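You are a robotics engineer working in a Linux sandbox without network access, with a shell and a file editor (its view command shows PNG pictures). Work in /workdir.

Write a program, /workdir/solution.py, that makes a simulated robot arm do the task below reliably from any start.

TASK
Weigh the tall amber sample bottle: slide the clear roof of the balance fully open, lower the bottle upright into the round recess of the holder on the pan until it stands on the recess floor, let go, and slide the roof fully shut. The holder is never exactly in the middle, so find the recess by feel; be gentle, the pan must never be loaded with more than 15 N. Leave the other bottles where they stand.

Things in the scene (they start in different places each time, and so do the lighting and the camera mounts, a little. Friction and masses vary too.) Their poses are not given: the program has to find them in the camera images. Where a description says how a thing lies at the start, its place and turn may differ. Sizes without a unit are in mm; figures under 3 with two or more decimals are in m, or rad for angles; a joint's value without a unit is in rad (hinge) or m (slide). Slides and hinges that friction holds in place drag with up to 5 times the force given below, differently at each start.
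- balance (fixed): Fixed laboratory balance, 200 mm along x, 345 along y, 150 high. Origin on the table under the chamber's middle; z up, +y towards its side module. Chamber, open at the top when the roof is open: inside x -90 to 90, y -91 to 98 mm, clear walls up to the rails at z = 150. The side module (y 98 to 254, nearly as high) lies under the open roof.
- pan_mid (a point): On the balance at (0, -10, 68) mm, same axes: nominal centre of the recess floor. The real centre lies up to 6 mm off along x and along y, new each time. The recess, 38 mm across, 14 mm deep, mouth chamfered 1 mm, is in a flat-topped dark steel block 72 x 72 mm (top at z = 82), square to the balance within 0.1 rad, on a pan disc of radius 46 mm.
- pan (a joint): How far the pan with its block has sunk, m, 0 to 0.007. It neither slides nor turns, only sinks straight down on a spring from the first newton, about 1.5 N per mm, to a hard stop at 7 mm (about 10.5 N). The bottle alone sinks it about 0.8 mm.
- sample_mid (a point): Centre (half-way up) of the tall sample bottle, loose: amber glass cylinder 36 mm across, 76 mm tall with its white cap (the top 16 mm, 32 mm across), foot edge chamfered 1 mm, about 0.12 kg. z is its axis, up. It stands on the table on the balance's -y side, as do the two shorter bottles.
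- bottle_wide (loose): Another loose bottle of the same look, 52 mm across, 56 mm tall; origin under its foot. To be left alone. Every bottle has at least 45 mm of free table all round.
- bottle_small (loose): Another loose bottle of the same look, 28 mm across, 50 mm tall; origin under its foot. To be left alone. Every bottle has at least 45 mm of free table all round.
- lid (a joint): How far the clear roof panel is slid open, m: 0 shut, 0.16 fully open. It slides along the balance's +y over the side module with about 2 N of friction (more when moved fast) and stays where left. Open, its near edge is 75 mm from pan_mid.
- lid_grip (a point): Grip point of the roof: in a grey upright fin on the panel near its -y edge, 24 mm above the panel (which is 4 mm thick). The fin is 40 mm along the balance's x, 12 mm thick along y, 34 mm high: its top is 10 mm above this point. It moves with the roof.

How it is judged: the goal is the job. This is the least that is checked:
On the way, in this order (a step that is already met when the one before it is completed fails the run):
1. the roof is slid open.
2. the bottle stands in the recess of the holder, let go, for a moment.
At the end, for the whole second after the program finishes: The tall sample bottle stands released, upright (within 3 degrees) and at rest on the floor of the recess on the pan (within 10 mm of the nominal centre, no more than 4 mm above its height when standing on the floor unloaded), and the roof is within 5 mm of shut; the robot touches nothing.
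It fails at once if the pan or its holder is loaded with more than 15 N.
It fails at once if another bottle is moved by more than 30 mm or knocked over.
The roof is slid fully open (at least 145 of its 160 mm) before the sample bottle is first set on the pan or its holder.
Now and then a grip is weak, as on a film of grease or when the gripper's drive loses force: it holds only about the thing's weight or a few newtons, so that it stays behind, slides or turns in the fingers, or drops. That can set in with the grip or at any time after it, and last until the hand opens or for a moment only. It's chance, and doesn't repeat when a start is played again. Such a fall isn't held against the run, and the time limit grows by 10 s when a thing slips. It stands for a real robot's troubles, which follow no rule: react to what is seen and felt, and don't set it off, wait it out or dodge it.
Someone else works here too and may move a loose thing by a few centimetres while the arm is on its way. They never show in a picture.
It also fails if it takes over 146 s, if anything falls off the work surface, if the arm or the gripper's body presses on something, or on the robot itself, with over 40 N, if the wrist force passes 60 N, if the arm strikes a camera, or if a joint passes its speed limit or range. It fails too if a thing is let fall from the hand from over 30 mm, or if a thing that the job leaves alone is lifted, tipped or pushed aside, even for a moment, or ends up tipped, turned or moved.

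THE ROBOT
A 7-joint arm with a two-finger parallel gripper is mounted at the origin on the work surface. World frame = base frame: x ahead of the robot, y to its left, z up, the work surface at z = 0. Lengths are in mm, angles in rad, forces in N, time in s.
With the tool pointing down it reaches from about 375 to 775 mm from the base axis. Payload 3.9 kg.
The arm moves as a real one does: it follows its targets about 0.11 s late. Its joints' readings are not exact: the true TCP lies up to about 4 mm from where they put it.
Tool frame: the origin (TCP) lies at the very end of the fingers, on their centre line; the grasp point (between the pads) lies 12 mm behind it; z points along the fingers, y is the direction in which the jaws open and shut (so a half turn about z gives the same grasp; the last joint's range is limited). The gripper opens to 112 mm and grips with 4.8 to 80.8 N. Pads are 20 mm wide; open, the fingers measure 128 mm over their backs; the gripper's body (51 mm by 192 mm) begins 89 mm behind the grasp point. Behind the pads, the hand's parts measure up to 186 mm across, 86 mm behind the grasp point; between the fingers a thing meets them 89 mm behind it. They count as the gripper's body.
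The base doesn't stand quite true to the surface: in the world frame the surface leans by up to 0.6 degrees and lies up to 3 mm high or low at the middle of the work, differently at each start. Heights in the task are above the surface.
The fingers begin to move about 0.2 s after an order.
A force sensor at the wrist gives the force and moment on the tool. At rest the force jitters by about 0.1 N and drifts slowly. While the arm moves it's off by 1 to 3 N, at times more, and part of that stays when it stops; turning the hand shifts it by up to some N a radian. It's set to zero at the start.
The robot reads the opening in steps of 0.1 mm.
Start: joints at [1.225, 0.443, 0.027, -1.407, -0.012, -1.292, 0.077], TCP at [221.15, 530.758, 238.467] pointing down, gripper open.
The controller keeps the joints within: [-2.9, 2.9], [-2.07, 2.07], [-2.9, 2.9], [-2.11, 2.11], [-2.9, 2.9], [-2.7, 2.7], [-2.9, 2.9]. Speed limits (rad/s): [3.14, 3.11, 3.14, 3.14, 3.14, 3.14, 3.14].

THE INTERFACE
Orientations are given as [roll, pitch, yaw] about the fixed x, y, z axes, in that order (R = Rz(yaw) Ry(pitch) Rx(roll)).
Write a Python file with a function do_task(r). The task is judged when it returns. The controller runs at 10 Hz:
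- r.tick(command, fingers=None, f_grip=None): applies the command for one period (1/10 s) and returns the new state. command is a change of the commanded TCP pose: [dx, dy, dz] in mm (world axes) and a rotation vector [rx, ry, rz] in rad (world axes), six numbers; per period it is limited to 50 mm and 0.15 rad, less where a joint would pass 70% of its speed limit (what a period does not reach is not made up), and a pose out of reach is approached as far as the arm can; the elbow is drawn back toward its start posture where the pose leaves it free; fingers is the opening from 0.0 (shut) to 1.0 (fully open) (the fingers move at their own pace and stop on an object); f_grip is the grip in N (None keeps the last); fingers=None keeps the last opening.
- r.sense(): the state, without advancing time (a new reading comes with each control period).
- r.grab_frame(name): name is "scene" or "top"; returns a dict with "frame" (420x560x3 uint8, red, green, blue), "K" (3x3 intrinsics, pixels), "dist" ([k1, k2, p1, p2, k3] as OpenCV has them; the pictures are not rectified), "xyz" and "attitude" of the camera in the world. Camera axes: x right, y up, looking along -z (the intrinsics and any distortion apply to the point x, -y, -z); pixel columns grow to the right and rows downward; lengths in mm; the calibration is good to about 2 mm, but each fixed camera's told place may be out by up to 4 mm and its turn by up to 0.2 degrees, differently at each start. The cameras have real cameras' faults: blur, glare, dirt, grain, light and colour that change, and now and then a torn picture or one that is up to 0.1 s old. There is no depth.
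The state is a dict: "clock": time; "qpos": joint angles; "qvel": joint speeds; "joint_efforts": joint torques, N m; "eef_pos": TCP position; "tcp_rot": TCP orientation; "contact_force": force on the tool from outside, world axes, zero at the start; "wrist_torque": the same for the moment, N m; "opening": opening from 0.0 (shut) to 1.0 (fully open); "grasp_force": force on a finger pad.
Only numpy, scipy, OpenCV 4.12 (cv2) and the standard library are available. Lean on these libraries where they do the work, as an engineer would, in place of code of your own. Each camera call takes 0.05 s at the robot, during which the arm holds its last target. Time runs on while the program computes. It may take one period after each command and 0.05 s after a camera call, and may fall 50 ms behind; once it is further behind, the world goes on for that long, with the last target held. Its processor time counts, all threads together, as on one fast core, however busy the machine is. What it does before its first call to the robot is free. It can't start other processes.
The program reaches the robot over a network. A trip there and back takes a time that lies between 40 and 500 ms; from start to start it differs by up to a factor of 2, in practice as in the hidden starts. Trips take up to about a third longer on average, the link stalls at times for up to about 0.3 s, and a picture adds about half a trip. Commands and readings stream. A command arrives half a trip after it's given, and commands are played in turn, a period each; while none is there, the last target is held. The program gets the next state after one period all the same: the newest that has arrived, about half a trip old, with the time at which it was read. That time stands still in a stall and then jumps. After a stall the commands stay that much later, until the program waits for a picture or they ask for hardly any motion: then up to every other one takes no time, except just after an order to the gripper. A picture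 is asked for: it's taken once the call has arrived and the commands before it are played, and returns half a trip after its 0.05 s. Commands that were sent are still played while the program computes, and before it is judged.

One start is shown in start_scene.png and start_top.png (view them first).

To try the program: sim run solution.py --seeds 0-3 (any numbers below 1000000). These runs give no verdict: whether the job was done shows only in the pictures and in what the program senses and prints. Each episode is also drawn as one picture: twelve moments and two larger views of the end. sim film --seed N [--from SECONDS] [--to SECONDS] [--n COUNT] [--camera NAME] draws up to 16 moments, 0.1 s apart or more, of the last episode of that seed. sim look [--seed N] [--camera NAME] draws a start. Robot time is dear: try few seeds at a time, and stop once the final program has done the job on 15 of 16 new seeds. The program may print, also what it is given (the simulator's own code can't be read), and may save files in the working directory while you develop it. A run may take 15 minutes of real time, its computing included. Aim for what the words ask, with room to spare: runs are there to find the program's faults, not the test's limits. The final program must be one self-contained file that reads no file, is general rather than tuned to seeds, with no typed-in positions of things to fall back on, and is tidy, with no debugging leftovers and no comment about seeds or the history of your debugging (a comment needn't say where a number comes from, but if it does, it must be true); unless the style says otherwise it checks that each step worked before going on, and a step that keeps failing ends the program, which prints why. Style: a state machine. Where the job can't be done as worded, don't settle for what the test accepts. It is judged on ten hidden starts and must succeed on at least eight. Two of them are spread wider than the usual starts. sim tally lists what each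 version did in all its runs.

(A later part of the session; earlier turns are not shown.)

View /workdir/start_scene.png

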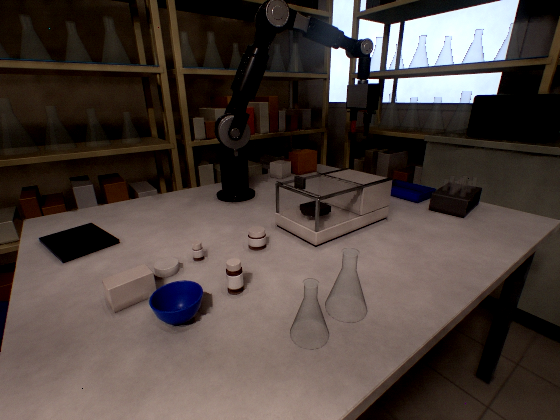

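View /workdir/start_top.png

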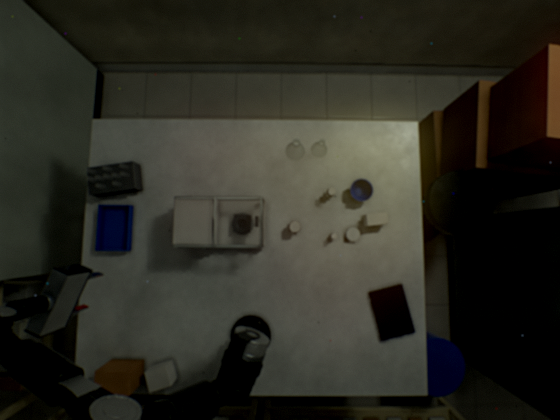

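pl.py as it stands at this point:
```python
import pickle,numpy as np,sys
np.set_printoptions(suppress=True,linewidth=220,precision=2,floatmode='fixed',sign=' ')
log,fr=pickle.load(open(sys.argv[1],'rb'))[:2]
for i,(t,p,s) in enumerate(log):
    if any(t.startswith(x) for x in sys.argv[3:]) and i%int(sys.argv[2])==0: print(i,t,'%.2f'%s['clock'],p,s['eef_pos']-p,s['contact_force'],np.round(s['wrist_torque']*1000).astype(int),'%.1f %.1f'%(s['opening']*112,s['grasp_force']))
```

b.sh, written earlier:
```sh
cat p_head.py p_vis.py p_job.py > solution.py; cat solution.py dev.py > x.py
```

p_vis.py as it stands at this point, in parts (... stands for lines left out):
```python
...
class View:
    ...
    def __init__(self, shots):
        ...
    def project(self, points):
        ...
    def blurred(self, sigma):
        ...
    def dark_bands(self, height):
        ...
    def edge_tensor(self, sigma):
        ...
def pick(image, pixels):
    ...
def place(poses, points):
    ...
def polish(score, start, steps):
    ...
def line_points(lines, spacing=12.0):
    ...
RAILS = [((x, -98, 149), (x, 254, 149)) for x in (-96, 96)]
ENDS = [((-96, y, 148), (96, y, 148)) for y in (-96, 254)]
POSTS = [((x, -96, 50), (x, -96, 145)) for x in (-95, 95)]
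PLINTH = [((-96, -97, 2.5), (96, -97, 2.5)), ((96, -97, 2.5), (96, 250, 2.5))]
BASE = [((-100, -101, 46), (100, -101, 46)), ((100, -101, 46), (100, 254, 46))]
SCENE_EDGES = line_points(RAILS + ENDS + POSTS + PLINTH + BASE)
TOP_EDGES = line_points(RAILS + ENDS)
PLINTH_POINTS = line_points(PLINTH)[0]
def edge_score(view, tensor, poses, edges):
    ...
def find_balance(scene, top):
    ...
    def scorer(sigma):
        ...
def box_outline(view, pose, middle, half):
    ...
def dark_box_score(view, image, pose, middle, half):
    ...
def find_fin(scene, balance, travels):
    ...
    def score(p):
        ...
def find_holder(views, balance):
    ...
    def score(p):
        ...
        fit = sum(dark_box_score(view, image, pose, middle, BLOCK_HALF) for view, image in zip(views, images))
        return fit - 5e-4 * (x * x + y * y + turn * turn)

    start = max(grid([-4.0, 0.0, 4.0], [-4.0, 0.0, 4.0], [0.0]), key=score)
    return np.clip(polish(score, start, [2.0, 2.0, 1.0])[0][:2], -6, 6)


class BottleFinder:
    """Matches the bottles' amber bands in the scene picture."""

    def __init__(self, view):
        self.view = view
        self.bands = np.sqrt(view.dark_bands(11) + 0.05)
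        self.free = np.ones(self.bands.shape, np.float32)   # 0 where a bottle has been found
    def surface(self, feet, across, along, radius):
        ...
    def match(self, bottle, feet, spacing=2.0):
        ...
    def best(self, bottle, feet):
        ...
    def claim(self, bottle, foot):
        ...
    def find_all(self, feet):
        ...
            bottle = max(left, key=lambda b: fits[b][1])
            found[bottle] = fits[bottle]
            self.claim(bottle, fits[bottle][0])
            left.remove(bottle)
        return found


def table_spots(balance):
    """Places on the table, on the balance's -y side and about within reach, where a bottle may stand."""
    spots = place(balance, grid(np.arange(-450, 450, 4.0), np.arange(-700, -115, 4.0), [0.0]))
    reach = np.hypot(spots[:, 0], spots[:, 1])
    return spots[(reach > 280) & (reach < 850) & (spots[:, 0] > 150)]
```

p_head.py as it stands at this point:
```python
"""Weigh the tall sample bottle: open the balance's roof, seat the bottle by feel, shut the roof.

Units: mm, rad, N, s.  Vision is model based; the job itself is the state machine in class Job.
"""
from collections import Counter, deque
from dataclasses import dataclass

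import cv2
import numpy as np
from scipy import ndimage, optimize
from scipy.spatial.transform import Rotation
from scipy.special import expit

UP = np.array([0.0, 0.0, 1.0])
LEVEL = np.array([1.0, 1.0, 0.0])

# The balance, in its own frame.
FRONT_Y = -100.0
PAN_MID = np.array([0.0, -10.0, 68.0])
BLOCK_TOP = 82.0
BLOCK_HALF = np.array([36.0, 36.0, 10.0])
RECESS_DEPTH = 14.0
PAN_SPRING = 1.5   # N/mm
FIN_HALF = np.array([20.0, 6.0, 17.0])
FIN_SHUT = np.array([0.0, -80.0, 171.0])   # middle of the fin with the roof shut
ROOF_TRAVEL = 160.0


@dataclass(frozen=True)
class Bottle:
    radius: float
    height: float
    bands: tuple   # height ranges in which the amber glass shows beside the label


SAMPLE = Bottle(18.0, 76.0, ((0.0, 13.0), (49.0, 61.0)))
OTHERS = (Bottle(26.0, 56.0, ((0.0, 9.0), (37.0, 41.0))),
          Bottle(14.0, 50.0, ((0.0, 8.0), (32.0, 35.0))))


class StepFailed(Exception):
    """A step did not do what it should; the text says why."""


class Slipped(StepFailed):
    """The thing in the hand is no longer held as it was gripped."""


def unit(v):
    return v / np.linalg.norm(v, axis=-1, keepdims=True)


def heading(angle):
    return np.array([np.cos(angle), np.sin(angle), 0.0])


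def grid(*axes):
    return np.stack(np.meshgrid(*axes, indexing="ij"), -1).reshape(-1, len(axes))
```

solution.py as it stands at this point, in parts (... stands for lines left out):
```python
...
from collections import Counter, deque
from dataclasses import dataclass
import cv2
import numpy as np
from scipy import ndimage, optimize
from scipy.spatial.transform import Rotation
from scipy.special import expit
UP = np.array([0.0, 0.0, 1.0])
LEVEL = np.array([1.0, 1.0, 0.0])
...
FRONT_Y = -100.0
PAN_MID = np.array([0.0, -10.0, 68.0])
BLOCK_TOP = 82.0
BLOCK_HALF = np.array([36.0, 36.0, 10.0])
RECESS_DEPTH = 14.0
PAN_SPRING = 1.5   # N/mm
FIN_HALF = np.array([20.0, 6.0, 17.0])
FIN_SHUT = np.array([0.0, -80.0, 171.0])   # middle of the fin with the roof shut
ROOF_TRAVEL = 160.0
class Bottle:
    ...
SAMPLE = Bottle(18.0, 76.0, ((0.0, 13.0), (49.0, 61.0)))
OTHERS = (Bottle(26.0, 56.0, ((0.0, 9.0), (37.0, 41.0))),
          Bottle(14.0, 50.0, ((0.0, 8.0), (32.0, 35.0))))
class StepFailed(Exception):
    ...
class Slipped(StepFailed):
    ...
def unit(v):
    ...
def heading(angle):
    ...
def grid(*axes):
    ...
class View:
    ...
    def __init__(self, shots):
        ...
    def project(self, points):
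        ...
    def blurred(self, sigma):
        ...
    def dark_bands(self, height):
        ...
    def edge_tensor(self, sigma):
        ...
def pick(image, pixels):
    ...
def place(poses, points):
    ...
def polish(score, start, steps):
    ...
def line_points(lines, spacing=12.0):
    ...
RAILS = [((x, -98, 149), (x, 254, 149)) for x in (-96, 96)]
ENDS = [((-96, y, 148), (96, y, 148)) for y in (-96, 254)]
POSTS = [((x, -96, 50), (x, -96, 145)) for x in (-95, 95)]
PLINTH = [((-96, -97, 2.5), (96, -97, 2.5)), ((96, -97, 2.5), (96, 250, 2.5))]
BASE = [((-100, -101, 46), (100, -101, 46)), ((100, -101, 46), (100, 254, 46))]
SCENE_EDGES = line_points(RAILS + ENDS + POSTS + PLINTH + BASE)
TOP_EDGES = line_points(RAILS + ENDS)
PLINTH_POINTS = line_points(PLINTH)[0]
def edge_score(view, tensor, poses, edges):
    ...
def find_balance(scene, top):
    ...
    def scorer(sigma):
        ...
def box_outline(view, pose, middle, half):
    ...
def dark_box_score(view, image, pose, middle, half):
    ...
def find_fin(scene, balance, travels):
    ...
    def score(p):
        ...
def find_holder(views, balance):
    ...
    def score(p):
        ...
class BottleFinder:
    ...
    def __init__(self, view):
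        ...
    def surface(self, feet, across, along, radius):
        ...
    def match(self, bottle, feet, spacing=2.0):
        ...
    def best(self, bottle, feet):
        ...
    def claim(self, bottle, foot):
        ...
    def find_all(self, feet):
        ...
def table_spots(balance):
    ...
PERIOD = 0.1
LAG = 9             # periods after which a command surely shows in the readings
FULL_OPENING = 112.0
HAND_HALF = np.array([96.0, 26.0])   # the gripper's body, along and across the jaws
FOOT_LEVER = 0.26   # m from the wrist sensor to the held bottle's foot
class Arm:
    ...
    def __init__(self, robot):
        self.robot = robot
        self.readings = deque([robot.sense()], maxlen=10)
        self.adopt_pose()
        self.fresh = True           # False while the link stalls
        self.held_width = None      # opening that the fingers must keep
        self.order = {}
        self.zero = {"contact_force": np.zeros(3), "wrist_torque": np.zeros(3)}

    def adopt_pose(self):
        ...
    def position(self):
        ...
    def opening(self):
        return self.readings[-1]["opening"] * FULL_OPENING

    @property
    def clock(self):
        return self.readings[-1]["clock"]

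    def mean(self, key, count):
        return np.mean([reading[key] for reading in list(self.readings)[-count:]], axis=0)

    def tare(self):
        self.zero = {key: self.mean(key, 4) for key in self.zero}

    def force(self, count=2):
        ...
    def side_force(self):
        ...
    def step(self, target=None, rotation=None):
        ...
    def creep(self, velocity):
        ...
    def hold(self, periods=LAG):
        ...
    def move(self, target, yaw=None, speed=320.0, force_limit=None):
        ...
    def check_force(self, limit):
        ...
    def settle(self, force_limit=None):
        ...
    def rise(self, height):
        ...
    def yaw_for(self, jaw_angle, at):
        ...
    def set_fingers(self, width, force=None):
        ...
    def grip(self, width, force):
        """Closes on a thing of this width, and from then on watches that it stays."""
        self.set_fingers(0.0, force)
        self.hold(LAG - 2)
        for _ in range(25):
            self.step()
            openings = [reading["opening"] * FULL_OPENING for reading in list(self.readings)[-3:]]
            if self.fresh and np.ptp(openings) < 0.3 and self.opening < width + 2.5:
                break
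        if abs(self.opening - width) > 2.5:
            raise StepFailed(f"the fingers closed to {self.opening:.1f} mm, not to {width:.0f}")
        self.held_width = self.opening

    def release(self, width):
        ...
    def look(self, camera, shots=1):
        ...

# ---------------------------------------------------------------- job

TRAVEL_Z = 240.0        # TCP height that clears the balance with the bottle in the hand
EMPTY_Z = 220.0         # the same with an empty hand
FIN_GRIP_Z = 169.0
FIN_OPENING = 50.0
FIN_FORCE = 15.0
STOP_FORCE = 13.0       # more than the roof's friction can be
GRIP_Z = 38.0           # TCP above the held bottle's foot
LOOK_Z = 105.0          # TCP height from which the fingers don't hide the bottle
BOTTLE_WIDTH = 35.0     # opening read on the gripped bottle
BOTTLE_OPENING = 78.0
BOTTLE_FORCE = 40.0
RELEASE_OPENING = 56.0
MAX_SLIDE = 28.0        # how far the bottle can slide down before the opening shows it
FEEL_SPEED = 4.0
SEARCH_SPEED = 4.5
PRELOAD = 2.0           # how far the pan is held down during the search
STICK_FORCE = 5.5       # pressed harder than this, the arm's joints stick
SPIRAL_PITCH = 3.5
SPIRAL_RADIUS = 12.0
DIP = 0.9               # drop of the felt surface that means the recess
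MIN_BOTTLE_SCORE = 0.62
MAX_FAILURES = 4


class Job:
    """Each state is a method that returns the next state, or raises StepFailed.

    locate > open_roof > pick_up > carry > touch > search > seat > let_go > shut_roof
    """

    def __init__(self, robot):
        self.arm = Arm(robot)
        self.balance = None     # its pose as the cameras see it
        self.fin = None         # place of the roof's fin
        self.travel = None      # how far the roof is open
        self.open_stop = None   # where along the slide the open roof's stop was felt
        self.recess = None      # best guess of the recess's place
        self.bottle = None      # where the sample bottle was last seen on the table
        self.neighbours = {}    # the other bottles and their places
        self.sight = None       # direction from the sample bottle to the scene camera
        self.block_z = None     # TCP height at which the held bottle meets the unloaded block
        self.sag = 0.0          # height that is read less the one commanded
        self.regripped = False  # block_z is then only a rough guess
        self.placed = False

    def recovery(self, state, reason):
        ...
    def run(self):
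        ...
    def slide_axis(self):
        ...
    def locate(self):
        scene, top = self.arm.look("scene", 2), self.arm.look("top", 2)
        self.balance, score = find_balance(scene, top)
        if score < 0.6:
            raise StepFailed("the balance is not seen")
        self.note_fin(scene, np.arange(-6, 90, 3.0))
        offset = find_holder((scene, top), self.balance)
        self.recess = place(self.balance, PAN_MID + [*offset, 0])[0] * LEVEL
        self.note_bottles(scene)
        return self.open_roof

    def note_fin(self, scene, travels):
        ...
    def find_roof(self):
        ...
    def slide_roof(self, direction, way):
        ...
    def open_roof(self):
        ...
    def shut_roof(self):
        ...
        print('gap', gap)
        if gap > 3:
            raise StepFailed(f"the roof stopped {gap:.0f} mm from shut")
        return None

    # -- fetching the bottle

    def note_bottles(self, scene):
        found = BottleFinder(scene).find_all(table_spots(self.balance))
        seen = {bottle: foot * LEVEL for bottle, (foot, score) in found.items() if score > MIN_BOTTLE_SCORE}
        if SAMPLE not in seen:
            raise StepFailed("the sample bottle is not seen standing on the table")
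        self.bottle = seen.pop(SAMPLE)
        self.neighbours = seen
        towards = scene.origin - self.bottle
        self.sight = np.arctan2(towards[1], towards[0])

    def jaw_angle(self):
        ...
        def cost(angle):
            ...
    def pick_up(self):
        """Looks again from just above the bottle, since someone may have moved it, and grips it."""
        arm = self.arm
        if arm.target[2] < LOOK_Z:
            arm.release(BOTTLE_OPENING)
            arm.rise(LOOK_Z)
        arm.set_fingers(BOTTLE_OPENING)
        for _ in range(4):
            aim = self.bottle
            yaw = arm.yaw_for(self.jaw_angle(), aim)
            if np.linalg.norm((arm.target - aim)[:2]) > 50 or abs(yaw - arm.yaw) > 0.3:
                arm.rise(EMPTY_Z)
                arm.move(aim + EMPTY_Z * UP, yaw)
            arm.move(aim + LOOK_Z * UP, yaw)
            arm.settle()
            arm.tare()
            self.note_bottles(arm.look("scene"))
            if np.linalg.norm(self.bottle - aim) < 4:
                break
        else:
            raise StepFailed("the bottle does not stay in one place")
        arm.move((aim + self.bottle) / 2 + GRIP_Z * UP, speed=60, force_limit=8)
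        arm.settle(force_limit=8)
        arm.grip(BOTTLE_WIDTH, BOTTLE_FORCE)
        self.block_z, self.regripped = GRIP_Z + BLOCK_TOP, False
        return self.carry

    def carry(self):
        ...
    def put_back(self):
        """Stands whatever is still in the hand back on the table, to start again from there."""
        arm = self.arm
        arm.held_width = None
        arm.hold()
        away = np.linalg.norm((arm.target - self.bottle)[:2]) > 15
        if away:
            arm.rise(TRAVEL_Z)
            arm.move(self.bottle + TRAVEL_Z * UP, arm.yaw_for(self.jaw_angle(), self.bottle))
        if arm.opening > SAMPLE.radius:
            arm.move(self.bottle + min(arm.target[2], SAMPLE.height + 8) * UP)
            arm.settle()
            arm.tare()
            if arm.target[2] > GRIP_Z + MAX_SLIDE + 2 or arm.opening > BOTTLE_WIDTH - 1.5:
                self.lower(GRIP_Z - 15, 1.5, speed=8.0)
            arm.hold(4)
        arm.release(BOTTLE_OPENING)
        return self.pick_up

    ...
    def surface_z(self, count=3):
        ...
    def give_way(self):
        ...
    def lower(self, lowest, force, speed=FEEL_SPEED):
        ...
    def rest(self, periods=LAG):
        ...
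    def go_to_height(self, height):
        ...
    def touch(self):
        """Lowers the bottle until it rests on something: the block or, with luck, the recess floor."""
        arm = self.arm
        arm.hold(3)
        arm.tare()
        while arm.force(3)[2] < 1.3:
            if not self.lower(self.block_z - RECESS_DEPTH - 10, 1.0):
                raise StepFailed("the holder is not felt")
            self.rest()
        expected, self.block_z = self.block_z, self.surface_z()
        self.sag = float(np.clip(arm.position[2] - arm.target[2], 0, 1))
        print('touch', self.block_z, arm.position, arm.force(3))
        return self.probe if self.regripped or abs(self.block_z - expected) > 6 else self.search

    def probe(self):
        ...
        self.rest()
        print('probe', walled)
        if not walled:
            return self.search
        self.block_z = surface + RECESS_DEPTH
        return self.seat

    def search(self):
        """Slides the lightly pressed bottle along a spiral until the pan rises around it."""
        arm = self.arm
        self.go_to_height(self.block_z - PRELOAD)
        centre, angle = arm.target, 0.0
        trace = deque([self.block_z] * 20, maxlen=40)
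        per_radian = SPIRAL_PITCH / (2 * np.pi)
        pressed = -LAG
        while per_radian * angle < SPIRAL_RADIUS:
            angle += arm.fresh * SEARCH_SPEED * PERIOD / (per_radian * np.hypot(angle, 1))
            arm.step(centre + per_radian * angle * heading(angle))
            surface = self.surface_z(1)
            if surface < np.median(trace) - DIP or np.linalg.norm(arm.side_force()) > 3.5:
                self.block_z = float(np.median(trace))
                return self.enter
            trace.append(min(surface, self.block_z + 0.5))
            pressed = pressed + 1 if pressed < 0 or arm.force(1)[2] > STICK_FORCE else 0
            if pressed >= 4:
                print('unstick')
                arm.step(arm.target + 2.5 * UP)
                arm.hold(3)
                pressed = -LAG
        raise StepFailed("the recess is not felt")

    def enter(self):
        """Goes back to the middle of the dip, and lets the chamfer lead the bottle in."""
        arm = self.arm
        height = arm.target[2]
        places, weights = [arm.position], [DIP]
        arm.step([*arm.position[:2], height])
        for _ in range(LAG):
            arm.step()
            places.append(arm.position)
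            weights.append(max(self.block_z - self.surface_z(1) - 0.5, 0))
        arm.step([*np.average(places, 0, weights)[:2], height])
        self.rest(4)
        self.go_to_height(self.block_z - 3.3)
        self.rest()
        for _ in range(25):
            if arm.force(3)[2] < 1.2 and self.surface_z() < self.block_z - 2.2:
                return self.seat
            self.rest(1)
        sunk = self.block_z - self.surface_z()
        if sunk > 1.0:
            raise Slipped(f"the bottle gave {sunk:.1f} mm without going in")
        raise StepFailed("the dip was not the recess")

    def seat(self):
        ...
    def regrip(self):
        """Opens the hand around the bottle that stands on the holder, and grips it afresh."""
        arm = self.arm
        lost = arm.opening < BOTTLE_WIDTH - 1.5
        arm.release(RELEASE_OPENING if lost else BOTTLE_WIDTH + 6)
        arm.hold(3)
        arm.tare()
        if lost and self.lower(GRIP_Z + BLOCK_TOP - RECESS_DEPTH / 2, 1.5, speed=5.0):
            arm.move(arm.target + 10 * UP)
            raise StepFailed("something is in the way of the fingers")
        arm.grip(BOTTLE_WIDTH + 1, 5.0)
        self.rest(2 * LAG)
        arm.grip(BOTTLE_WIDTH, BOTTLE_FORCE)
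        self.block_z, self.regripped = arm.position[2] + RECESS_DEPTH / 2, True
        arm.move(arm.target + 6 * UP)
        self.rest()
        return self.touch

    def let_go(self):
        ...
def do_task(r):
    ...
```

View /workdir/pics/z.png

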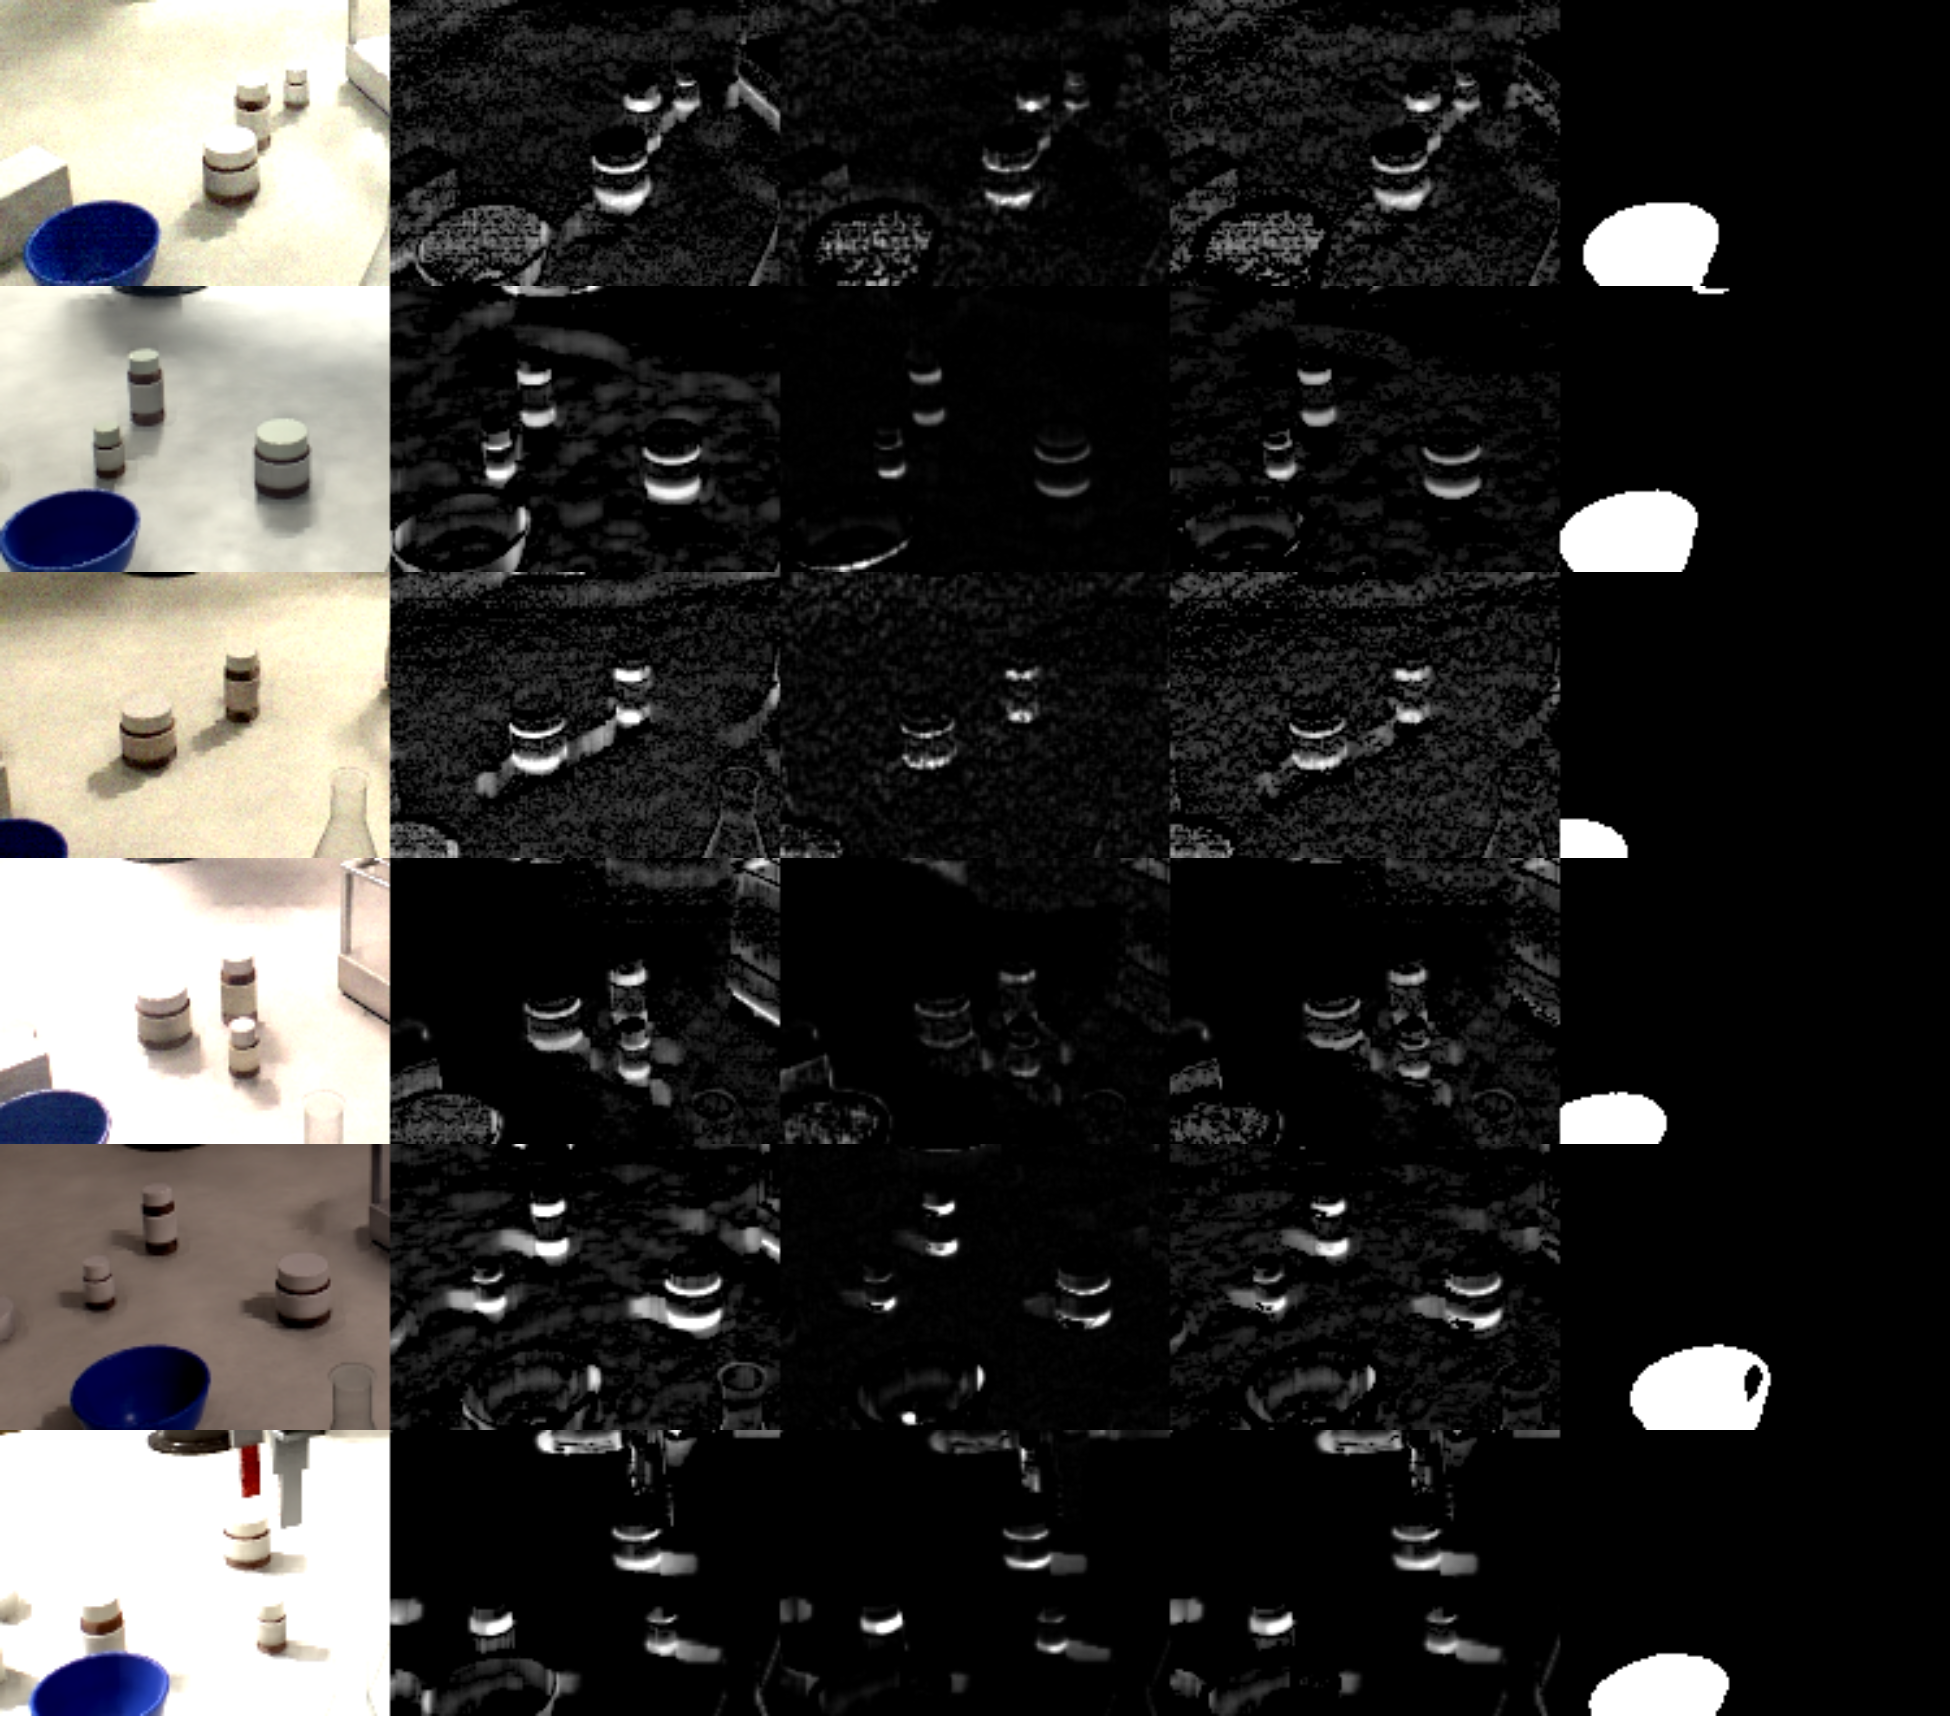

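```bash
cd /workdir; python3 - <<'E'
s=open('p_vis.py').read()
a=s.index('class BottleFinder'); b=s.index('def table_spots')
s=s[:a]+'''def cap_score(top, bottle, feet):
    """How much a bright disc shows in the top picture where the bottle's cap would be, give or take a little."""
    rays = np.array([heading(a) for a in np.linspace(0, 2 * np.pi, 12, endpoint=False)])
    shifts = grid([-5, 0, 5], [-5, 0, 5], [bottle.height])
    middles = (np.asarray(feet)[..., None, :] + shifts)[..., None, :]
    inner, outer = (pick(top.log, top.project(middles + (bottle.radius + d) * rays)) for d in (-7, 3))
    return np.tanh((inner - outer) / 0.08).mean(-1).max(-1)


class BottleFinder:
    """Matches the bottles' amber bands in the scene picture."""

    def __init__(self, view):
        self.view = view
        self.bands = np.sqrt(view.dark_bands(11) + 0.1)
        colour = np.log(cv2.GaussianBlur(view.rgb, (0, 0), 0.6) + 0.15 * np.percentile(view.rgb, 85) + 1)
        blue = colour[..., 2] - colour[..., 0]
        hidden = ndimage.binary_dilation(ndimage.binary_fill_holes(blue > np.median(blue) + 0.5))
        self.free = 1 - hidden.astype(np.float32)   # 0 on blue things and on bottles already found

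    def surface(self, feet, across, along, radius):
        """Pixels of points on the side of an upright cylinder that faces the camera."""
        feet = np.asarray(feet, float)[..., None, :]
        side = unit(np.cross(UP, self.view.origin - feet))
        depth = np.sqrt(np.maximum(radius ** 2 - across ** 2, 0))
        return self.view.project(feet + across[:, None] * side + depth[:, None] * np.cross(side, UP)
                                 + along[:, None] * UP)

    def match(self, bottle, feet, spacing=2.0):
        """Correlation of the picture with the bottle's pattern, for each foot position."""
        count = int((bottle.radius + 7) / (1.5 * spacing))
        across, along = grid(np.arange(-count, count + 1) * 1.5 * spacing,
                             np.arange(-7, bottle.height - 2, spacing)).T
        pattern = expit((bottle.radius - abs(across)) / 1.2) * sum(
            expit((along - low) / 1.2) - expit((along - high) / 1.2) for low, high in bottle.bands)
        pixels = self.surface(feet, across, along, bottle.radius)
        seen, weight = pick(self.bands, pixels), pick(self.free, pixels) + 1e-6
        visible = weight.mean(-1)
        weight /= weight.sum(-1, keepdims=True)
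        seen, pattern = (v - (v * weight).sum(-1, keepdims=True) for v in (seen, pattern))
        spread = ((weight * seen ** 2).sum(-1) + 0.004) * ((weight * pattern ** 2).sum(-1) + 0.003)
        return (weight * seen * pattern).sum(-1) / np.sqrt(spread) * np.minimum(0.8 + 0.2 * visible, 2.2 * visible)

    def best(self, bottle, feet, support):
        """Best foot position at the height of the candidates `feet`, and its score."""
        marks = feet[:, None] + np.mean(bottle.bands, 1)[:, None] * UP
        marks += bottle.radius * unit((self.view.origin - marks) * LEVEL)
        dark = pick(cv2.dilate(self.bands * self.free, np.ones((2, 2))), self.view.project(marks)).max(-1)
        feet = feet[np.argsort(-dark)[:1500]]
        x, y, z = feet[np.argmax(self.match(bottle, feet, 3.5) + support(bottle, feet))]
        xy, score = polish(lambda p: self.match(bottle, [*p, z]), np.array([x, y]), [3, 3])
        foot = np.array([*xy, z])
        return foot, score + support(bottle, foot)

    def claim(self, bottle, foot):
        rim = [foot + bottle.radius * heading(a) + h * UP for a in np.arange(0, 6.3, 0.4) for h in (0, bottle.height)]
        outline = np.round(self.view.project(np.array(rim))).astype(np.int32)
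        cv2.fillConvexPoly(self.free, cv2.convexHull(outline), 0.0)

    def find_all(self, feet, support):
        """{bottle: (foot, score)}; support(bottle, feet) adds other evidence to the score.

        The clearest bottle is taken first, so that it can hide part of the next.
        """
        found, left = {}, [SAMPLE, *OTHERS]
        while left:
            fits = {bottle: self.best(bottle, feet, support) for bottle in left}
            bottle = max(left, key=lambda b: fits[b][1])
            foot, _ = found[bottle] = fits[bottle]
            self.claim(bottle, foot)
            feet = feet[np.linalg.norm(feet - foot, axis=1) > bottle.radius + 22]
            left.remove(bottle)
        return found


'''+s[b:]
open('p_vis.py','w').write(s)
E
cat > tb.py <<'E'
import pickle,glob,time,sys
exec(open('p_head.py').read()+open('p_vis.py').read())
np.set_printoptions(suppress=True,linewidth=200,precision=2)
sets=[]
for f in sorted(glob.glob('data/s*.pkl')):
    d=pickle.load(open(f,'rb')); sets.append((f,d['scene'][:2],d['top'][:2],[]))
for f in sorted(glob.glob('data/r_*.pkl')):
    _,fr,_=pickle.load(open(f,'rb')); sets.append((f,[x[2] for x in fr[:2]],[x[2] for x in fr[2:4]],[x[2] for x in fr if x[0]=='pick_up'][:1]))
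for f,s,t,h in sets:
    if len(sys.argv)>1 and not any(a in f for a in sys.argv[1:]): continue
    S,T=View(s),View(t); b,sc=find_balance(S,T); sp=table_spots(b); t0=time.process_time()
    sup=lambda bt,ft:0.3*(cap_score(T,bt,ft)-.3)
    B=BottleFinder(S); R=B.find_all(sp,sup); dt=time.process_time()-t0
    B2=BottleFinder(S); [B2.claim(k,v[0]) for k,v in R.items() if k!=SAMPLE and v[1]>.6]
    alt=B2.best(SAMPLE,sp[np.linalg.norm(sp-R[SAMPLE][0],axis=1)>40],sup)
    o=f'{f[5:]:18s} bal {sc:.2f} S {R[SAMPLE][0][:2].round()} {R[SAMPLE][1]:.2f} cap {cap_score(T,SAMPLE,R[SAMPLE][0]):.2f} | alt {alt[1]:.2f} cap {cap_score(T,SAMPLE,alt[0]):.2f} | oth {np.array([R[k][1] for k in OTHERS])} t {dt:.2f}'
    for x in h:
        R2=BottleFinder(View([x])).find_all(sp,lambda bt,ft:0.12*(np.linalg.norm((ft-R[bt][0])[...,:2],axis=-1)<60)-.06); o+=f' hover {(R2[SAMPLE][0]-R[SAMPLE][0])[:2].round(1)} {R2[SAMPLE][1]:.2f}'
    print(o)
E
OMP_NUM_THREADS=1 python3 tb.py
```

```text
s0.pkl             bal 1.11 S [ 526. -208.] 1.00 cap 0.97 | alt 0.67 cap 0.61 | oth [1.   0.97] t 0.47
s1.pkl             bal 1.03 S [ 411. -260.] 0.98 cap 0.55 | alt 0.55 cap 0.67 | oth [1.07 0.99] t 0.51
s2.pkl             bal 1.44 S [ 456. -227.] 1.04 cap 0.89 | alt 0.65 cap 0.21 | oth [1.01 0.99] t 0.46
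s3.pkl             bal 1.35 S [ 645. -307.] 1.08 cap 0.94 | alt 0.50 cap 0.04 | oth [1.06 0.89] t 0.45
s4.pkl             bal 1.41 S [ 402. -255.] 1.04 cap 0.87 | alt 0.51 cap 0.12 | oth [1.05 0.97] t 0.46
s5.pkl             bal 1.33 S [ 502. -195.] 1.06 cap 0.96 | alt 0.54 cap 0.13 | oth [1.04 0.54] t 0.47
s6.pkl             bal 1.18 S [ 531. -220.] 0.99 cap 0.96 | alt 0.52 cap 0.53 | oth [1. 1.] t 0.52
s7.pkl             bal 1.53 S [ 371. -233.] 1.09 cap 0.88 | alt 0.55 cap 0.10 | oth [1.05 1.01] t 0.45
r_1040_611.pkl     bal 1.35 S [ 645. -307.] 1.08 cap 0.94 | alt 0.42 cap -0.08 | oth [1.06 0.89] t 0.45 hover [-13.   21.7] 0.93
r_118_655.pkl      bal 1.03 S [ 411. -260.] 0.98 cap 0.55 | alt 0.55 cap 0.67 | oth [1.07 0.99] t 0.44 hover [-0.2  0.2] 0.97
r_1478_218.pkl     bal 1.41 S [ 402. -255.] 1.04 cap 0.86 | alt 0.52 cap 0.13 | oth [1.06 0.97] t 0.47 hover [-0.   0.2] 0.91
r_1478_758.pkl     bal 1.41 S [ 402. -255.] 1.04 cap 0.86 | alt 0.52 cap 0.13 | oth [1.06 0.97] t 0.46 hover [0.  0.1] 0.91
r_148_1299.pkl     bal 1.33 S [ 502. -195.] 1.06 cap 0.96 | alt 0.54 cap 0.12 | oth [1.05 0.55] t 0.49 hover [-0.1 -0. ] 0.92
r_22_662.pkl       bal 1.18 S [ 531. -220.] 0.99 cap 0.95 | alt 0.50 cap 0.31 | oth [1.   0.99] t 0.47 hover [ 0.2 -0.3] 0.84
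r_2953_433.pkl     bal 1.15 S [ 557. -395.] 0.97 cap 0.81 | alt 0.55 cap 0.61 | oth [0.99 0.98] t 0.51 hover [0.2 0.2] 0.87
r_749_778.pkl      bal 1.21 S [ 413. -135.] 0.85 cap 0.10 | alt 0.58 cap 0.01 | oth [0.88 0.79] t 0.49 hover [-19.  -10.7] 0.94
r_8897_628.pkl     bal 1.53 S [ 371. -234.] 1.09 cap 0.87 | alt 0.55 cap 0.10 | oth [1.05 1.01] t 0.48 hover [0. 0.] 0.96
r_9610_690.pkl     bal 1.13 S [ 526. -208.] 1.00 cap 0.97 | alt 0.67 cap 0.66 | oth [1.01 0.98] t 0.45 hover [-0.3 -0.2] 0.83
```

```bash
cd /workdir; python3 - <<'E'
import pickle,glob,numpy as np
np.set_printoptions(suppress=True,precision=1)
for f in sorted(glob.glob('data/r_*.pkl')):
    log,_,_=pickle.load(open(f,'rb')); o=f
    for tag in('open_roof','shut_roof','pick_up','put_back'):
        L=[(np.linalg.norm(s['contact_force']),i,s['contact_force']) for i,(t,p,s) in enumerate(log) if t==tag]
        if L: m=max(L,key=lambda x:x[0]); o+=f' {tag} {m[1]} {m[2]}'
    print(o)
E
python3 pl.py data/r_148_1299.pkl 2 open_roof | tail -48
```

```text
data/r_1040_611.pkl open_roof 77 [ 12.  -10.4 -24.9] shut_roof 583 [ 0.2 17.6 -8.7] pick_up 155 [ 1.1 -3.4 -0. ]
data/r_118_655.pkl open_roof 108 [  1.1  -4.8 -28.4] shut_roof 605 [  1.1   4.6 -31.8] pick_up 138 [-5.5 -1.2  0.2]
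data/r_1478_218.pkl open_roof 106 [  0.3   2.2 -28.4] pick_up 149 [2.1 5.5 0.5]
data/r_1478_758.pkl open_roof 107 [  2.2   1.9 -29.7] shut_roof 733 [ 7.1 17.8 -3.9] pick_up 158 [-0.6  6.1 -0.2]
data/r_148_1299.pkl open_roof 90 [ 13.9  -8.9 -22.8] shut_roof 1271 [ 5.9 13.1 -9.2] pick_up 158 [ 4.5 -1.4 -1.1] put_back 810 [-4.7  3.8 41.2]
data/r_22_662.pkl open_roof 102 [ 12.  -11.4 -25.4] shut_roof 636 [ 1.8 11.   9. ] pick_up 164 [ 3.2 -5.   0.2]
data/r_2953_433.pkl open_roof 77 [  8.8  -2.9 -24.2] pick_up 165 [-3.2  6.1 -0.1]
data/r_749_778.pkl open_roof 84 [  8.5  -8.7 -24.4] shut_roof 748 [-3.  18.8 -2.3] pick_up 155 [-3.1 -2.  -0.7] put_back 266 [-0.6 -0.6 -0.5]
data/r_8897_628.pkl open_roof 92 [  9.1  -8.9 -21.8] shut_roof 601 [  6.8   9.3 -21.6] pick_up 142 [-1.  -4.  -0.8]
data/r_9610_690.pkl open_roof 80 [ 15.  -17.8 -24.3] shut_roof 662 [ 9.5 11.  -4.3] pick_up 159 [ 7.  -8.1  0.1]
62 open_roof 8.97 [647.76 -15.56 169.00] [ 0.04  0.32 -0.68] [ 3.61 -1.39  0.11] [ -70 -224  -93] 49.9 0.0
64 open_roof 9.18 [647.76 -15.56 169.00] [-0.15  0.32 -1.67] [ 3.70 -1.19  0.28] [ -61 -221 -114] 49.9 0.0
66 open_roof 9.38 [647.76 -15.56 169.00] [-0.31  0.33 -2.21] [ 3.64 -1.08  0.08] [ -59 -212 -108] 49.9 0.0
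68 open_roof 9.58 [647.76 -15.56 169.00] [ 0.08  0.32 -0.19] [ 3.42 -1.35  0.25] [ -72 -217 -107] 49.9 0.0
70 open_roof 9.78 [647.76 -15.56 169.00] [ 0.21  0.36  0.54] [ 3.82 -1.40  0.13] [ -77 -227 -127] 49.9 0.0
72 open_roof 9.98 [647.76 -15.56 169.00] [ 0.21  0.31  0.62] [ 3.73 -1.24  0.14] [ -67 -222 -104] 36.4 0.0
74 open_roof 10.18 [647.76 -15.56 169.00] [ 0.18 -0.07  0.64] [ 3.64 -4.93 -0.41] [ -91 -237 -209] 12.0 13.0
76 open_roof 10.37 [647.76 -15.56 169.00] [ 0.20 -0.04  0.67] [ 4.40 -2.48 -0.52] [-214 -367 -264] 12.0 15.0
78 open_roof 10.58 [647.96 -13.59 169.00] [-0.03 -2.00  0.65] [ 4.00 -3.01 -0.27] [-327 -278 -263] 12.0 15.0
80 open_roof 10.78 [648.56  -7.76 169.00] [-0.63 -7.81  0.63] [ 4.21 -3.53 -0.39] [-440 -303 -270] 12.0 15.0
82 open_roof 10.97 [ 649.52    1.62  169.00] [ -1.60 -17.20   0.62] [ 3.27 -6.76 -0.58] [-1146   -97  -266] 12.0 15.0
84 open_roof 11.18 [ 650.80   14.09  169.00] [ -2.68 -28.25   0.65] [-1.70 -6.26  2.82] [-995 1048 -101] 11.9 15.0
86 open_roof 11.38 [ 652.34   29.03  169.00] [ -3.58 -37.50   0.67] [ 0.19 -6.78  6.41] [-1130   589   -18] 11.9 15.0
88 open_roof 11.58 [ 654.05   45.67  169.00] [ -4.11 -42.37   0.81] [ 8.90 -7.46 -2.68] [-1311 -1157     3] 11.9 15.0
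90 open_roof 11.78 [ 655.84   63.20  169.00] [ -4.44 -45.56   1.10] [ 13.93  -8.93 -22.83] [-1473 -2437   -76] 11.9 14.9
92 open_roof 11.98 [ 657.64   80.72  169.00] [ -4.38 -46.07   1.21] [  7.81  -7.74 -18.05] [-1361  -933   -73] 11.9 15.0
94 open_roof 12.17 [ 659.35   97.37  169.00] [ -4.43 -46.94   1.34] [  7.18  -7.87 -16.48] [-1358  -835   -67] 11.9 15.0
96 open_roof 12.38 [ 660.89  112.30  169.00] [ -3.99 -42.95   1.48] [  7.14  -8.05 -15.32] [-1358  -745  -101] 11.9 15.0
98 open_roof 12.58 [ 662.17  124.77  169.00] [ -3.50 -38.48   1.59] [  6.11  -7.78 -14.82] [-1339  -646   -78] 11.9 15.0
100 open_roof 12.77 [ 663.13  134.15  169.00] [ -2.96 -33.66   1.70] [  5.82  -7.27 -13.80] [-1305  -561   -92] 11.9 15.0
102 open_roof 12.97 [ 663.73  139.98  169.00] [ -2.11 -26.06   1.86] [  5.07  -7.85 -13.71] [-1286  -502  -104] 11.9 15.0
104 open_roof 13.17 [ 663.93  141.95  169.00] [ -1.23 -17.49   1.92] [  4.70  -6.82 -13.51] [-1290  -438  -124] 11.9 15.0
106 open_roof 13.38 [ 663.93  141.95  169.00] [ -0.42 -10.11   1.98] [  4.82  -6.87 -12.47] [-1238  -418  -129] 11.9 15.0
108 open_roof 13.58 [ 663.93  141.95  169.00] [-0.11 -6.82  1.99] [  4.71  -6.82 -12.41] [-1221  -404  -136] 11.9 15.0
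110 open_roof 13.78 [ 663.93  141.95  169.00] [-0.06 -6.47  2.00] [  4.85  -7.01 -12.34] [-1205  -401  -131] 11.9 15.0
112 open_roof 13.97 [ 663.98  142.45  169.00] [-0.08 -6.78  1.99] [  4.92  -7.00 -11.94] [-1207  -416  -145] 11.9 15.0
114 open_roof 14.18 [ 664.08  143.45  169.00] [-0.18 -7.57  1.97] [  4.86  -6.97 -11.39] [-1215  -423  -144] 11.9 15.0
116 open_roof 14.35 [ 664.19  144.44  169.00] [-0.26 -8.39  1.97] [  5.00  -6.97 -11.16] [-1214  -437  -149] 11.9 15.0
118 open_roof 14.58 [ 664.29  145.44  169.00] [-0.32 -8.86  1.96] [  4.67  -6.89 -12.17] [-1215  -334  -113] 11.9 15.0
120 open_roof 14.78 [ 664.39  146.43  169.00] [-0.32 -9.15  2.01] [  4.54  -7.08 -12.34] [-1217  -361  -115] 11.9 15.0
122 open_roof 14.97 [ 664.49  147.43  169.00] [-0.32 -8.96  2.00] [  4.67  -6.95 -12.05] [-1210  -357  -109] 11.9 15.0
124 open_roof 15.18 [ 664.59  148.42  169.00] [-0.27 -9.01  2.04] [  4.43  -7.00 -12.10] [-1212  -352  -104] 11.9 15.0
126 open_roof 15.38 [ 664.70  149.41  169.00] [-0.31 -8.98  2.03] [  4.51  -6.91 -12.32] [-1210  -346  -109] 11.9 15.0
128 open_roof 15.58 [ 664.80  150.41  169.00] [-0.38 -9.78  2.03] [  4.08  -8.62 -12.14] [-1521  -286  -102] 11.9 15.0
130 open_roof 15.77 [ 664.90  151.40  169.00] [ -0.48 -10.75   2.05] [  3.76  -9.97 -11.99] [-1799  -209   -93] 11.9 15.0
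132 open_roof 15.98 [ 665.00  152.40  169.00] [ -0.61 -11.76   2.03] [  3.24 -11.64 -11.87] [-2136  -133   -58] 11.9 15.0
134 open_roof 16.15 [ 665.00  152.40  169.00] [ -0.60 -11.71   2.00] [  2.98 -13.00 -11.81] [-2403   -65   -55] 12.0 15.0
136 open_roof 16.38 [ 665.00  152.40  169.00] [ -0.61 -11.71   2.05] [  2.56 -14.61 -11.75] [-2747    32   -52] 12.0 15.0
138 open_roof 16.57 [ 664.34  145.90  169.00] [ 0.06 -5.22  2.05] [  2.61 -14.75 -11.71] [-2766    43   -33] 12.0 15.0
140 open_roof 16.77 [ 664.11  143.73  169.00] [ 0.32 -3.07  2.05] [  2.51 -14.71 -11.73] [-2770    33   -34] 12.0 15.0
142 open_roof 16.98 [ 664.11  143.73  169.00] [ 0.29 -3.05  2.07] [  2.53 -14.72 -11.51] [-2756    39  -112] 12.0 15.0
144 open_roof 17.18 [ 664.11  143.73  169.00] [ 0.29 -3.10  1.98] [ 2.34 -6.73 -0.39] [-1050    27  -272] 12.0 15.1
146 open_roof 17.36 [ 664.11  143.73  169.00] [ 0.28 -3.11  1.95] [ 2.29 -6.71 -0.31] [-1063    -4  -288] 12.0 15.1
148 open_roof 17.57 [ 664.11  143.73  169.00] [ 0.81 -0.59  1.72] [ 3.28 -1.64 -0.17] [ -83 -207 -111] 23.6 0.0
150 open_roof 17.77 [ 664.11  143.73  169.00] [ 0.58  0.15  1.64] [ 3.62 -1.30 -0.30] [ -88 -207  -95] 47.0 0.0
152 open_roof 17.98 [ 664.11  143.73  172.42] [ 0.51  0.43 -1.78] [ 3.61 -1.31 -0.27] [ -91 -219  -96] 49.9 0.0
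154 open_roof 18.18 [ 664.11  143.73  194.50] [  0.46   0.49 -23.91] [ 3.57 -1.35 -0.17] [ -84 -220  -84] 49.9 0.0
156 open_roof 18.38 [ 664.11  143.73  216.58] [  0.44   0.45 -45.98] [ 4.30 -1.24 -0.15] [ -67 -293 -111] 49.9 0.0
```

```bash
cd /workdir; python3 - <<'E'
s=open('p_job.py').read()
def rep(a,b,n=1):
    global s
    assert s.count(a)>=1,a
    s=s.replace(a,b)
def between(a,b,new):
    global s
    i=s.index(a); j=s.index(b,i); s=s[:i]+new+s[j:]
rep("FIN_FORCE = 15.0","FIN_FORCE = 11.0")
rep("BOTTLE_FORCE = 40.0\n","BOTTLE_FORCE = 40.0\nLIGHT_FORCE = 6.0       # holds the bottle, but lets it slide when it is pushed\n")
rep("PRELOAD = 2.0 ","PRELOAD = 1.8 ")
rep("MIN_BOTTLE_SCORE = 0.62","FEEL_RADIUS = 2.2       # a pass this near to the recess's middle shows the dip\nMIN_BOTTLE_SCORE = 0.7")
rep("        self.sag = 0.0          # height that is read less the one commanded\n","")
rep("        self.sag = float(np.clip(arm.position[2] - arm.target[2], 0, 1))\n","")
rep("self.sag","self.arm.height_error")
rep("2.2 - self.arm.height_error","2.2 - arm.height_error")
rep("        self.order = {}\n        self.zero","        self.order = {}\n        self.height_errors = [0.0]\n        self.zero")
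rep('''    def mean(self, key''','''    @property
    def height_error(self):
        """Usual height that is read at rest, less the one commanded."""
        return np.median(self.height_errors)

    def mean(self, key''')
rep('''< 2.5:
                return
''','''< 2.5:
                self.height_errors.append(self.position[2] - self.target[2])
                return
''')
rep('''            raise StepFailed(f"the fingers closed to {self.opening:.1f} mm, not to {width:.0f}")
''','''            raise StepFailed(f"the fingers closed to {self.opening:.1f} mm, not to {width:.0f}")
''')
rep('''        self.note_bottles(scene)
''','''        self.note_bottles(scene, lambda bottle, feet: 0.3 * (cap_score(top, bottle, feet) - 0.3))
''')
between("    def note_bottles","        seen = {",'''    def near_last_place(self, bottle, feet):
        last = self.bottle if bottle is SAMPLE else self.neighbours.get(bottle)
        if last is None:
            return 0.0
        return np.where(np.linalg.norm((feet - last)[..., :2], axis=-1) < 60, 0.06, -0.06)

    def note_bottles(self, scene, support):
        found = BottleFinder(scene).find_all(table_spots(self.balance), support)
''')
rep('self.note_bottles(arm.look("scene"))','self.note_bottles(arm.look("scene"), self.near_last_place)')
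between('''        away = np.linalg''','''        arm.release(BOTTLE_OPENING)
        return self.pick_up''','''        if np.linalg.norm((arm.target - self.bottle)[:2]) > 15:
            arm.rise(TRAVEL_Z)
            arm.move(self.bottle + TRAVEL_Z * UP, arm.yaw_for(self.jaw_angle(), self.bottle))
        if arm.opening > SAMPLE.radius:
            arm.move(self.bottle + min(arm.target[2], SAMPLE.height + 6) * UP)
            arm.set_fingers(0.0, LIGHT_FORCE)
            arm.settle()
            by_the_cap = arm.opening < BOTTLE_WIDTH - 1.5
            arm.move(self.bottle + (GRIP_Z + MAX_SLIDE * by_the_cap) * UP, speed=30)
            arm.hold(3)
''')
rep("arm.grip(BOTTLE_WIDTH + 1, 5.0)","arm.grip(BOTTLE_WIDTH + 1, LIGHT_FORCE)")
between("    def search(self)","    def enter(self)",'''    def search(self):
        """Slides the lightly pressed bottle over the block until the pan rises around it."""
        arm = self.arm
        self.go_to_height(self.block_z - PRELOAD)
        surfaces = deque([self.block_z] * 20, maxlen=40)
        felt = [arm.position]
        pressed = -LAG
        for point in search_path(arm.target, felt):
            arm.step(point)
            while not arm.fresh:
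                arm.step()
            level, surface, load = np.median(surfaces), self.surface_z(1), arm.force(1)[2]
            if surface < level - DIP or np.linalg.norm(arm.side_force()) > 3.2:
                self.block_z = level
                return self.enter
            if arm.position[2] < level - DIP:
                felt.append(arm.position)
                surfaces.append(surface)
            pressed = pressed + 1 if pressed < 0 or load > STICK_FORCE else 0
            if pressed >= 4:
                print('unstick')
                arm.step(point + 2.0 * UP)
                arm.hold(3)
                pressed = -LAG
        raise StepFailed("the recess is not felt")

''')
rep('''class Job:
''','''def search_path(centre, felt):
    """Targets, a period apart, along a spiral around `centre`.

    Joint friction makes the arm cut corners.  So after each quarter turn the path makes a detour
    to any enclosed spot that is far from all places in `felt`, which the caller keeps adding to.
    """
    stride = SEARCH_SPEED * PERIOD
    per_radian = SPIRAL_PITCH / (2 * np.pi)
    steps = np.arange(-SPIRAL_RADIUS, SPIRAL_RADIUS, 0.5)
    spots = grid(steps, steps, [0.0])
    angle, next_check, tried = 0.0, 2.5 * np.pi, []
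    while per_radian * angle < SPIRAL_RADIUS:
        angle += stride / (per_radian * np.hypot(angle, 1))
        point = centre + per_radian * angle * heading(angle)
        yield point
        if angle < next_check:
            continue
        next_check += np.pi / 2
        enclosed = centre + spots[np.linalg.norm(spots, axis=1) < per_radian * angle - SPIRAL_PITCH - 0.3]
        gaps = KDTree(np.array(felt + tried)[:, :2]).query(enclosed[:, :2])[0]
        gaps[np.linalg.norm(enclosed - point, axis=1) > 2 * SPIRAL_PITCH + 1] = 0
        if gaps.max() > FEEL_RADIUS:
            gap = enclosed[np.argmax(gaps)]
            tried.append(gap)
            print('detour', gap - centre)
            beyond = gap + unit(gap - point)
            way = np.linspace(point, beyond, int(np.linalg.norm(beyond - point) / stride) + 2)
            yield from way[1:]
            yield from way[-2::-1]


class Job:
''')
open('p_job.py','w').write(s)
s=open('p_head.py').read()
rep("from scipy.spatial.transform","from scipy.spatial import KDTree\nfrom scipy.spatial.transform")
open('p_head.py','w').write(s)
E
sh b.sh; sim run x.py --seeds 5,8,10,11,12,13
```

```text
seed 5: ran (63.34 s, 2.76 s of it while the program computed)
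  peaks (forces smoothed over 0.04 s; joint_speed as a share of its limit): {'wrist_N': 21.89, 'joint_speed': 0.43}
  printed:
    travel 155.8087818532217
    touch 121.51382036255501 [650.79  50.88 119.12] [-0.11 -0.34  3.53]
    48.2 s: enter failed: the bottle gave 1.6 mm without going in
    50.4 s: regrip failed: the fingers closed to 0.5 mm, not to 36
    56.8 s: pick_up failed: the sample bottle is not seen standing on the table
    58.2 s: pick_up failed: the sample bottle is not seen standing on the table
    59.7 s: pick_up failed: the sample bottle is not seen standing on the table
    61.0 s: pick_up failed: the sample bottle is not seen standing on the table
    Giving up: pick_up keeps failing.
    148_544 open_roof@3 pick_up@19 carry@27 touch@33 search@42 enter@43 regrip@48 put_back@50 pick_up@55
    peak pan force 3.6
seed 8: ran (77.91 s, 1.6 s of it while the program computed)
  peaks (forces smoothed over 0.04 s; joint_speed as a share of its limit): {'wrist_N': 21.91, 'joint_speed': 0.4}; upsets: ['sample was moved 16 mm at 22.8 s']
  printed:
    travel 160.14974819051602
    touch 120.22685441304154 [562.25 187.79 117.13] [-0.28  0.14  4.63]
    seat 13.897599687027238 [556.95 189.75 103.71] [-0.1  -0.76  3.79]
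    gap 0.5416925065789826
    Done after 76.3 s: the bottle is in the recess and the roof is shut.
    2953_718 open_roof@3 pick_up@19 carry@30 touch@37 search@46 enter@52 seat@55 let_go@59 shut_roof@61
    peak pan force 5.9
seed 10: ran (77.67 s, 1.28 s of it while the program computed)
  peaks (forces smoothed over 0.04 s; joint_speed as a share of its limit): {'wrist_N': 23.16, 'joint_speed': 0.41}
  printed:
    travel 157.75348523267076
    touch 122.28811000914544 [515.39  52.06 118.36] [-0.96 -0.2   5.81]
    seat 13.860564875935992 [508.92  55.26 106.56] [-0.31 -0.25  2.61]
    gap 0.5145382143592201
    Done after 75.8 s: the bottle is in the recess and the roof is shut.
    201_706 open_roof@4 pick_up@19 carry@28 touch@34 search@43 enter@49 seat@53 let_go@57 shut_roof@60
    peak pan force 6.3
seed 11: ran (83.35 s, 1.35 s of it while the program computed)
  peaks (forces smoothed over 0.04 s; joint_speed as a share of its limit): {'wrist_N': 25.39, 'joint_speed': 0.33}
  printed:
    travel 157.43161278718577
    touch 118.82901345288185 [520.54 194.63 115.9 ] [-0.68 -0.5   4.36]
    detour [-1. -2.  0.]
    seat 13.844999755900375 [521.25 190.85 103.15] [0.19 0.13 2.83]
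    gap 0.33444622562109316
    Done after 81.6 s: the bottle is in the recess and the roof is shut.
    8951_777 open_roof@3 pick_up@17 carry@27 touch@35 search@45 enter@56 seat@59 let_go@63 shut_roof@66
    peak pan force 5.9
seed 12: stopped at 33.47 s: the force at the wrist passed 60 N (33.47 s, 1.23 s of it while the program computed)
  peaks (forces smoothed over 0.04 s; joint_speed as a share of its limit): {'wrist_N': 60.94, 'joint_speed': 0.52}
  printed:
    travel 157.8709909541236
    30.4 s: carry failed: the grip has lost its force
    7_281 open_roof@4 pick_up@19 carry@29 put_back@31
seed 13: ran (71.88 s, 1.48 s of it while the program computed)
  peaks (forces smoothed over 0.04 s; joint_speed as a share of its limit): {'wrist_N': 22.36, 'joint_speed': 0.51}; upsets: ['sample was moved 32 mm at 8.1 s']
  printed:
    travel 157.78008122611976
    touch 119.22011681529469 [579.6   33.49 116.64] [-2.76 -0.25  3.86]
    seat 12.972808968326461 [577.96  34.12 103.13] [-0.05 -0.38  4.64]
    gap 0.4533840923457433
    Done after 70.2 s: the bottle is in the recess and the roof is shut.
    2358_652 open_roof@3 pick_up@18 carry@29 touch@35 search@44 enter@45 seat@48 let_go@52 shut_roof@55
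    peak pan force 4.9
seed 5 drawn, picture: /workdir/pics/film_26_5.png
seed 8 drawn, picture: /workdir/pics/film_26_8.png
seed 10 drawn, picture: /workdir/pics/film_26_10.png
seed 11 drawn, picture: /workdir/pics/film_26_11.png
seed 12 drawn, picture: /workdir/pics/film_26_12.png
seed 13 drawn, picture: /workdir/pics/film_26_13.png
6 run
```

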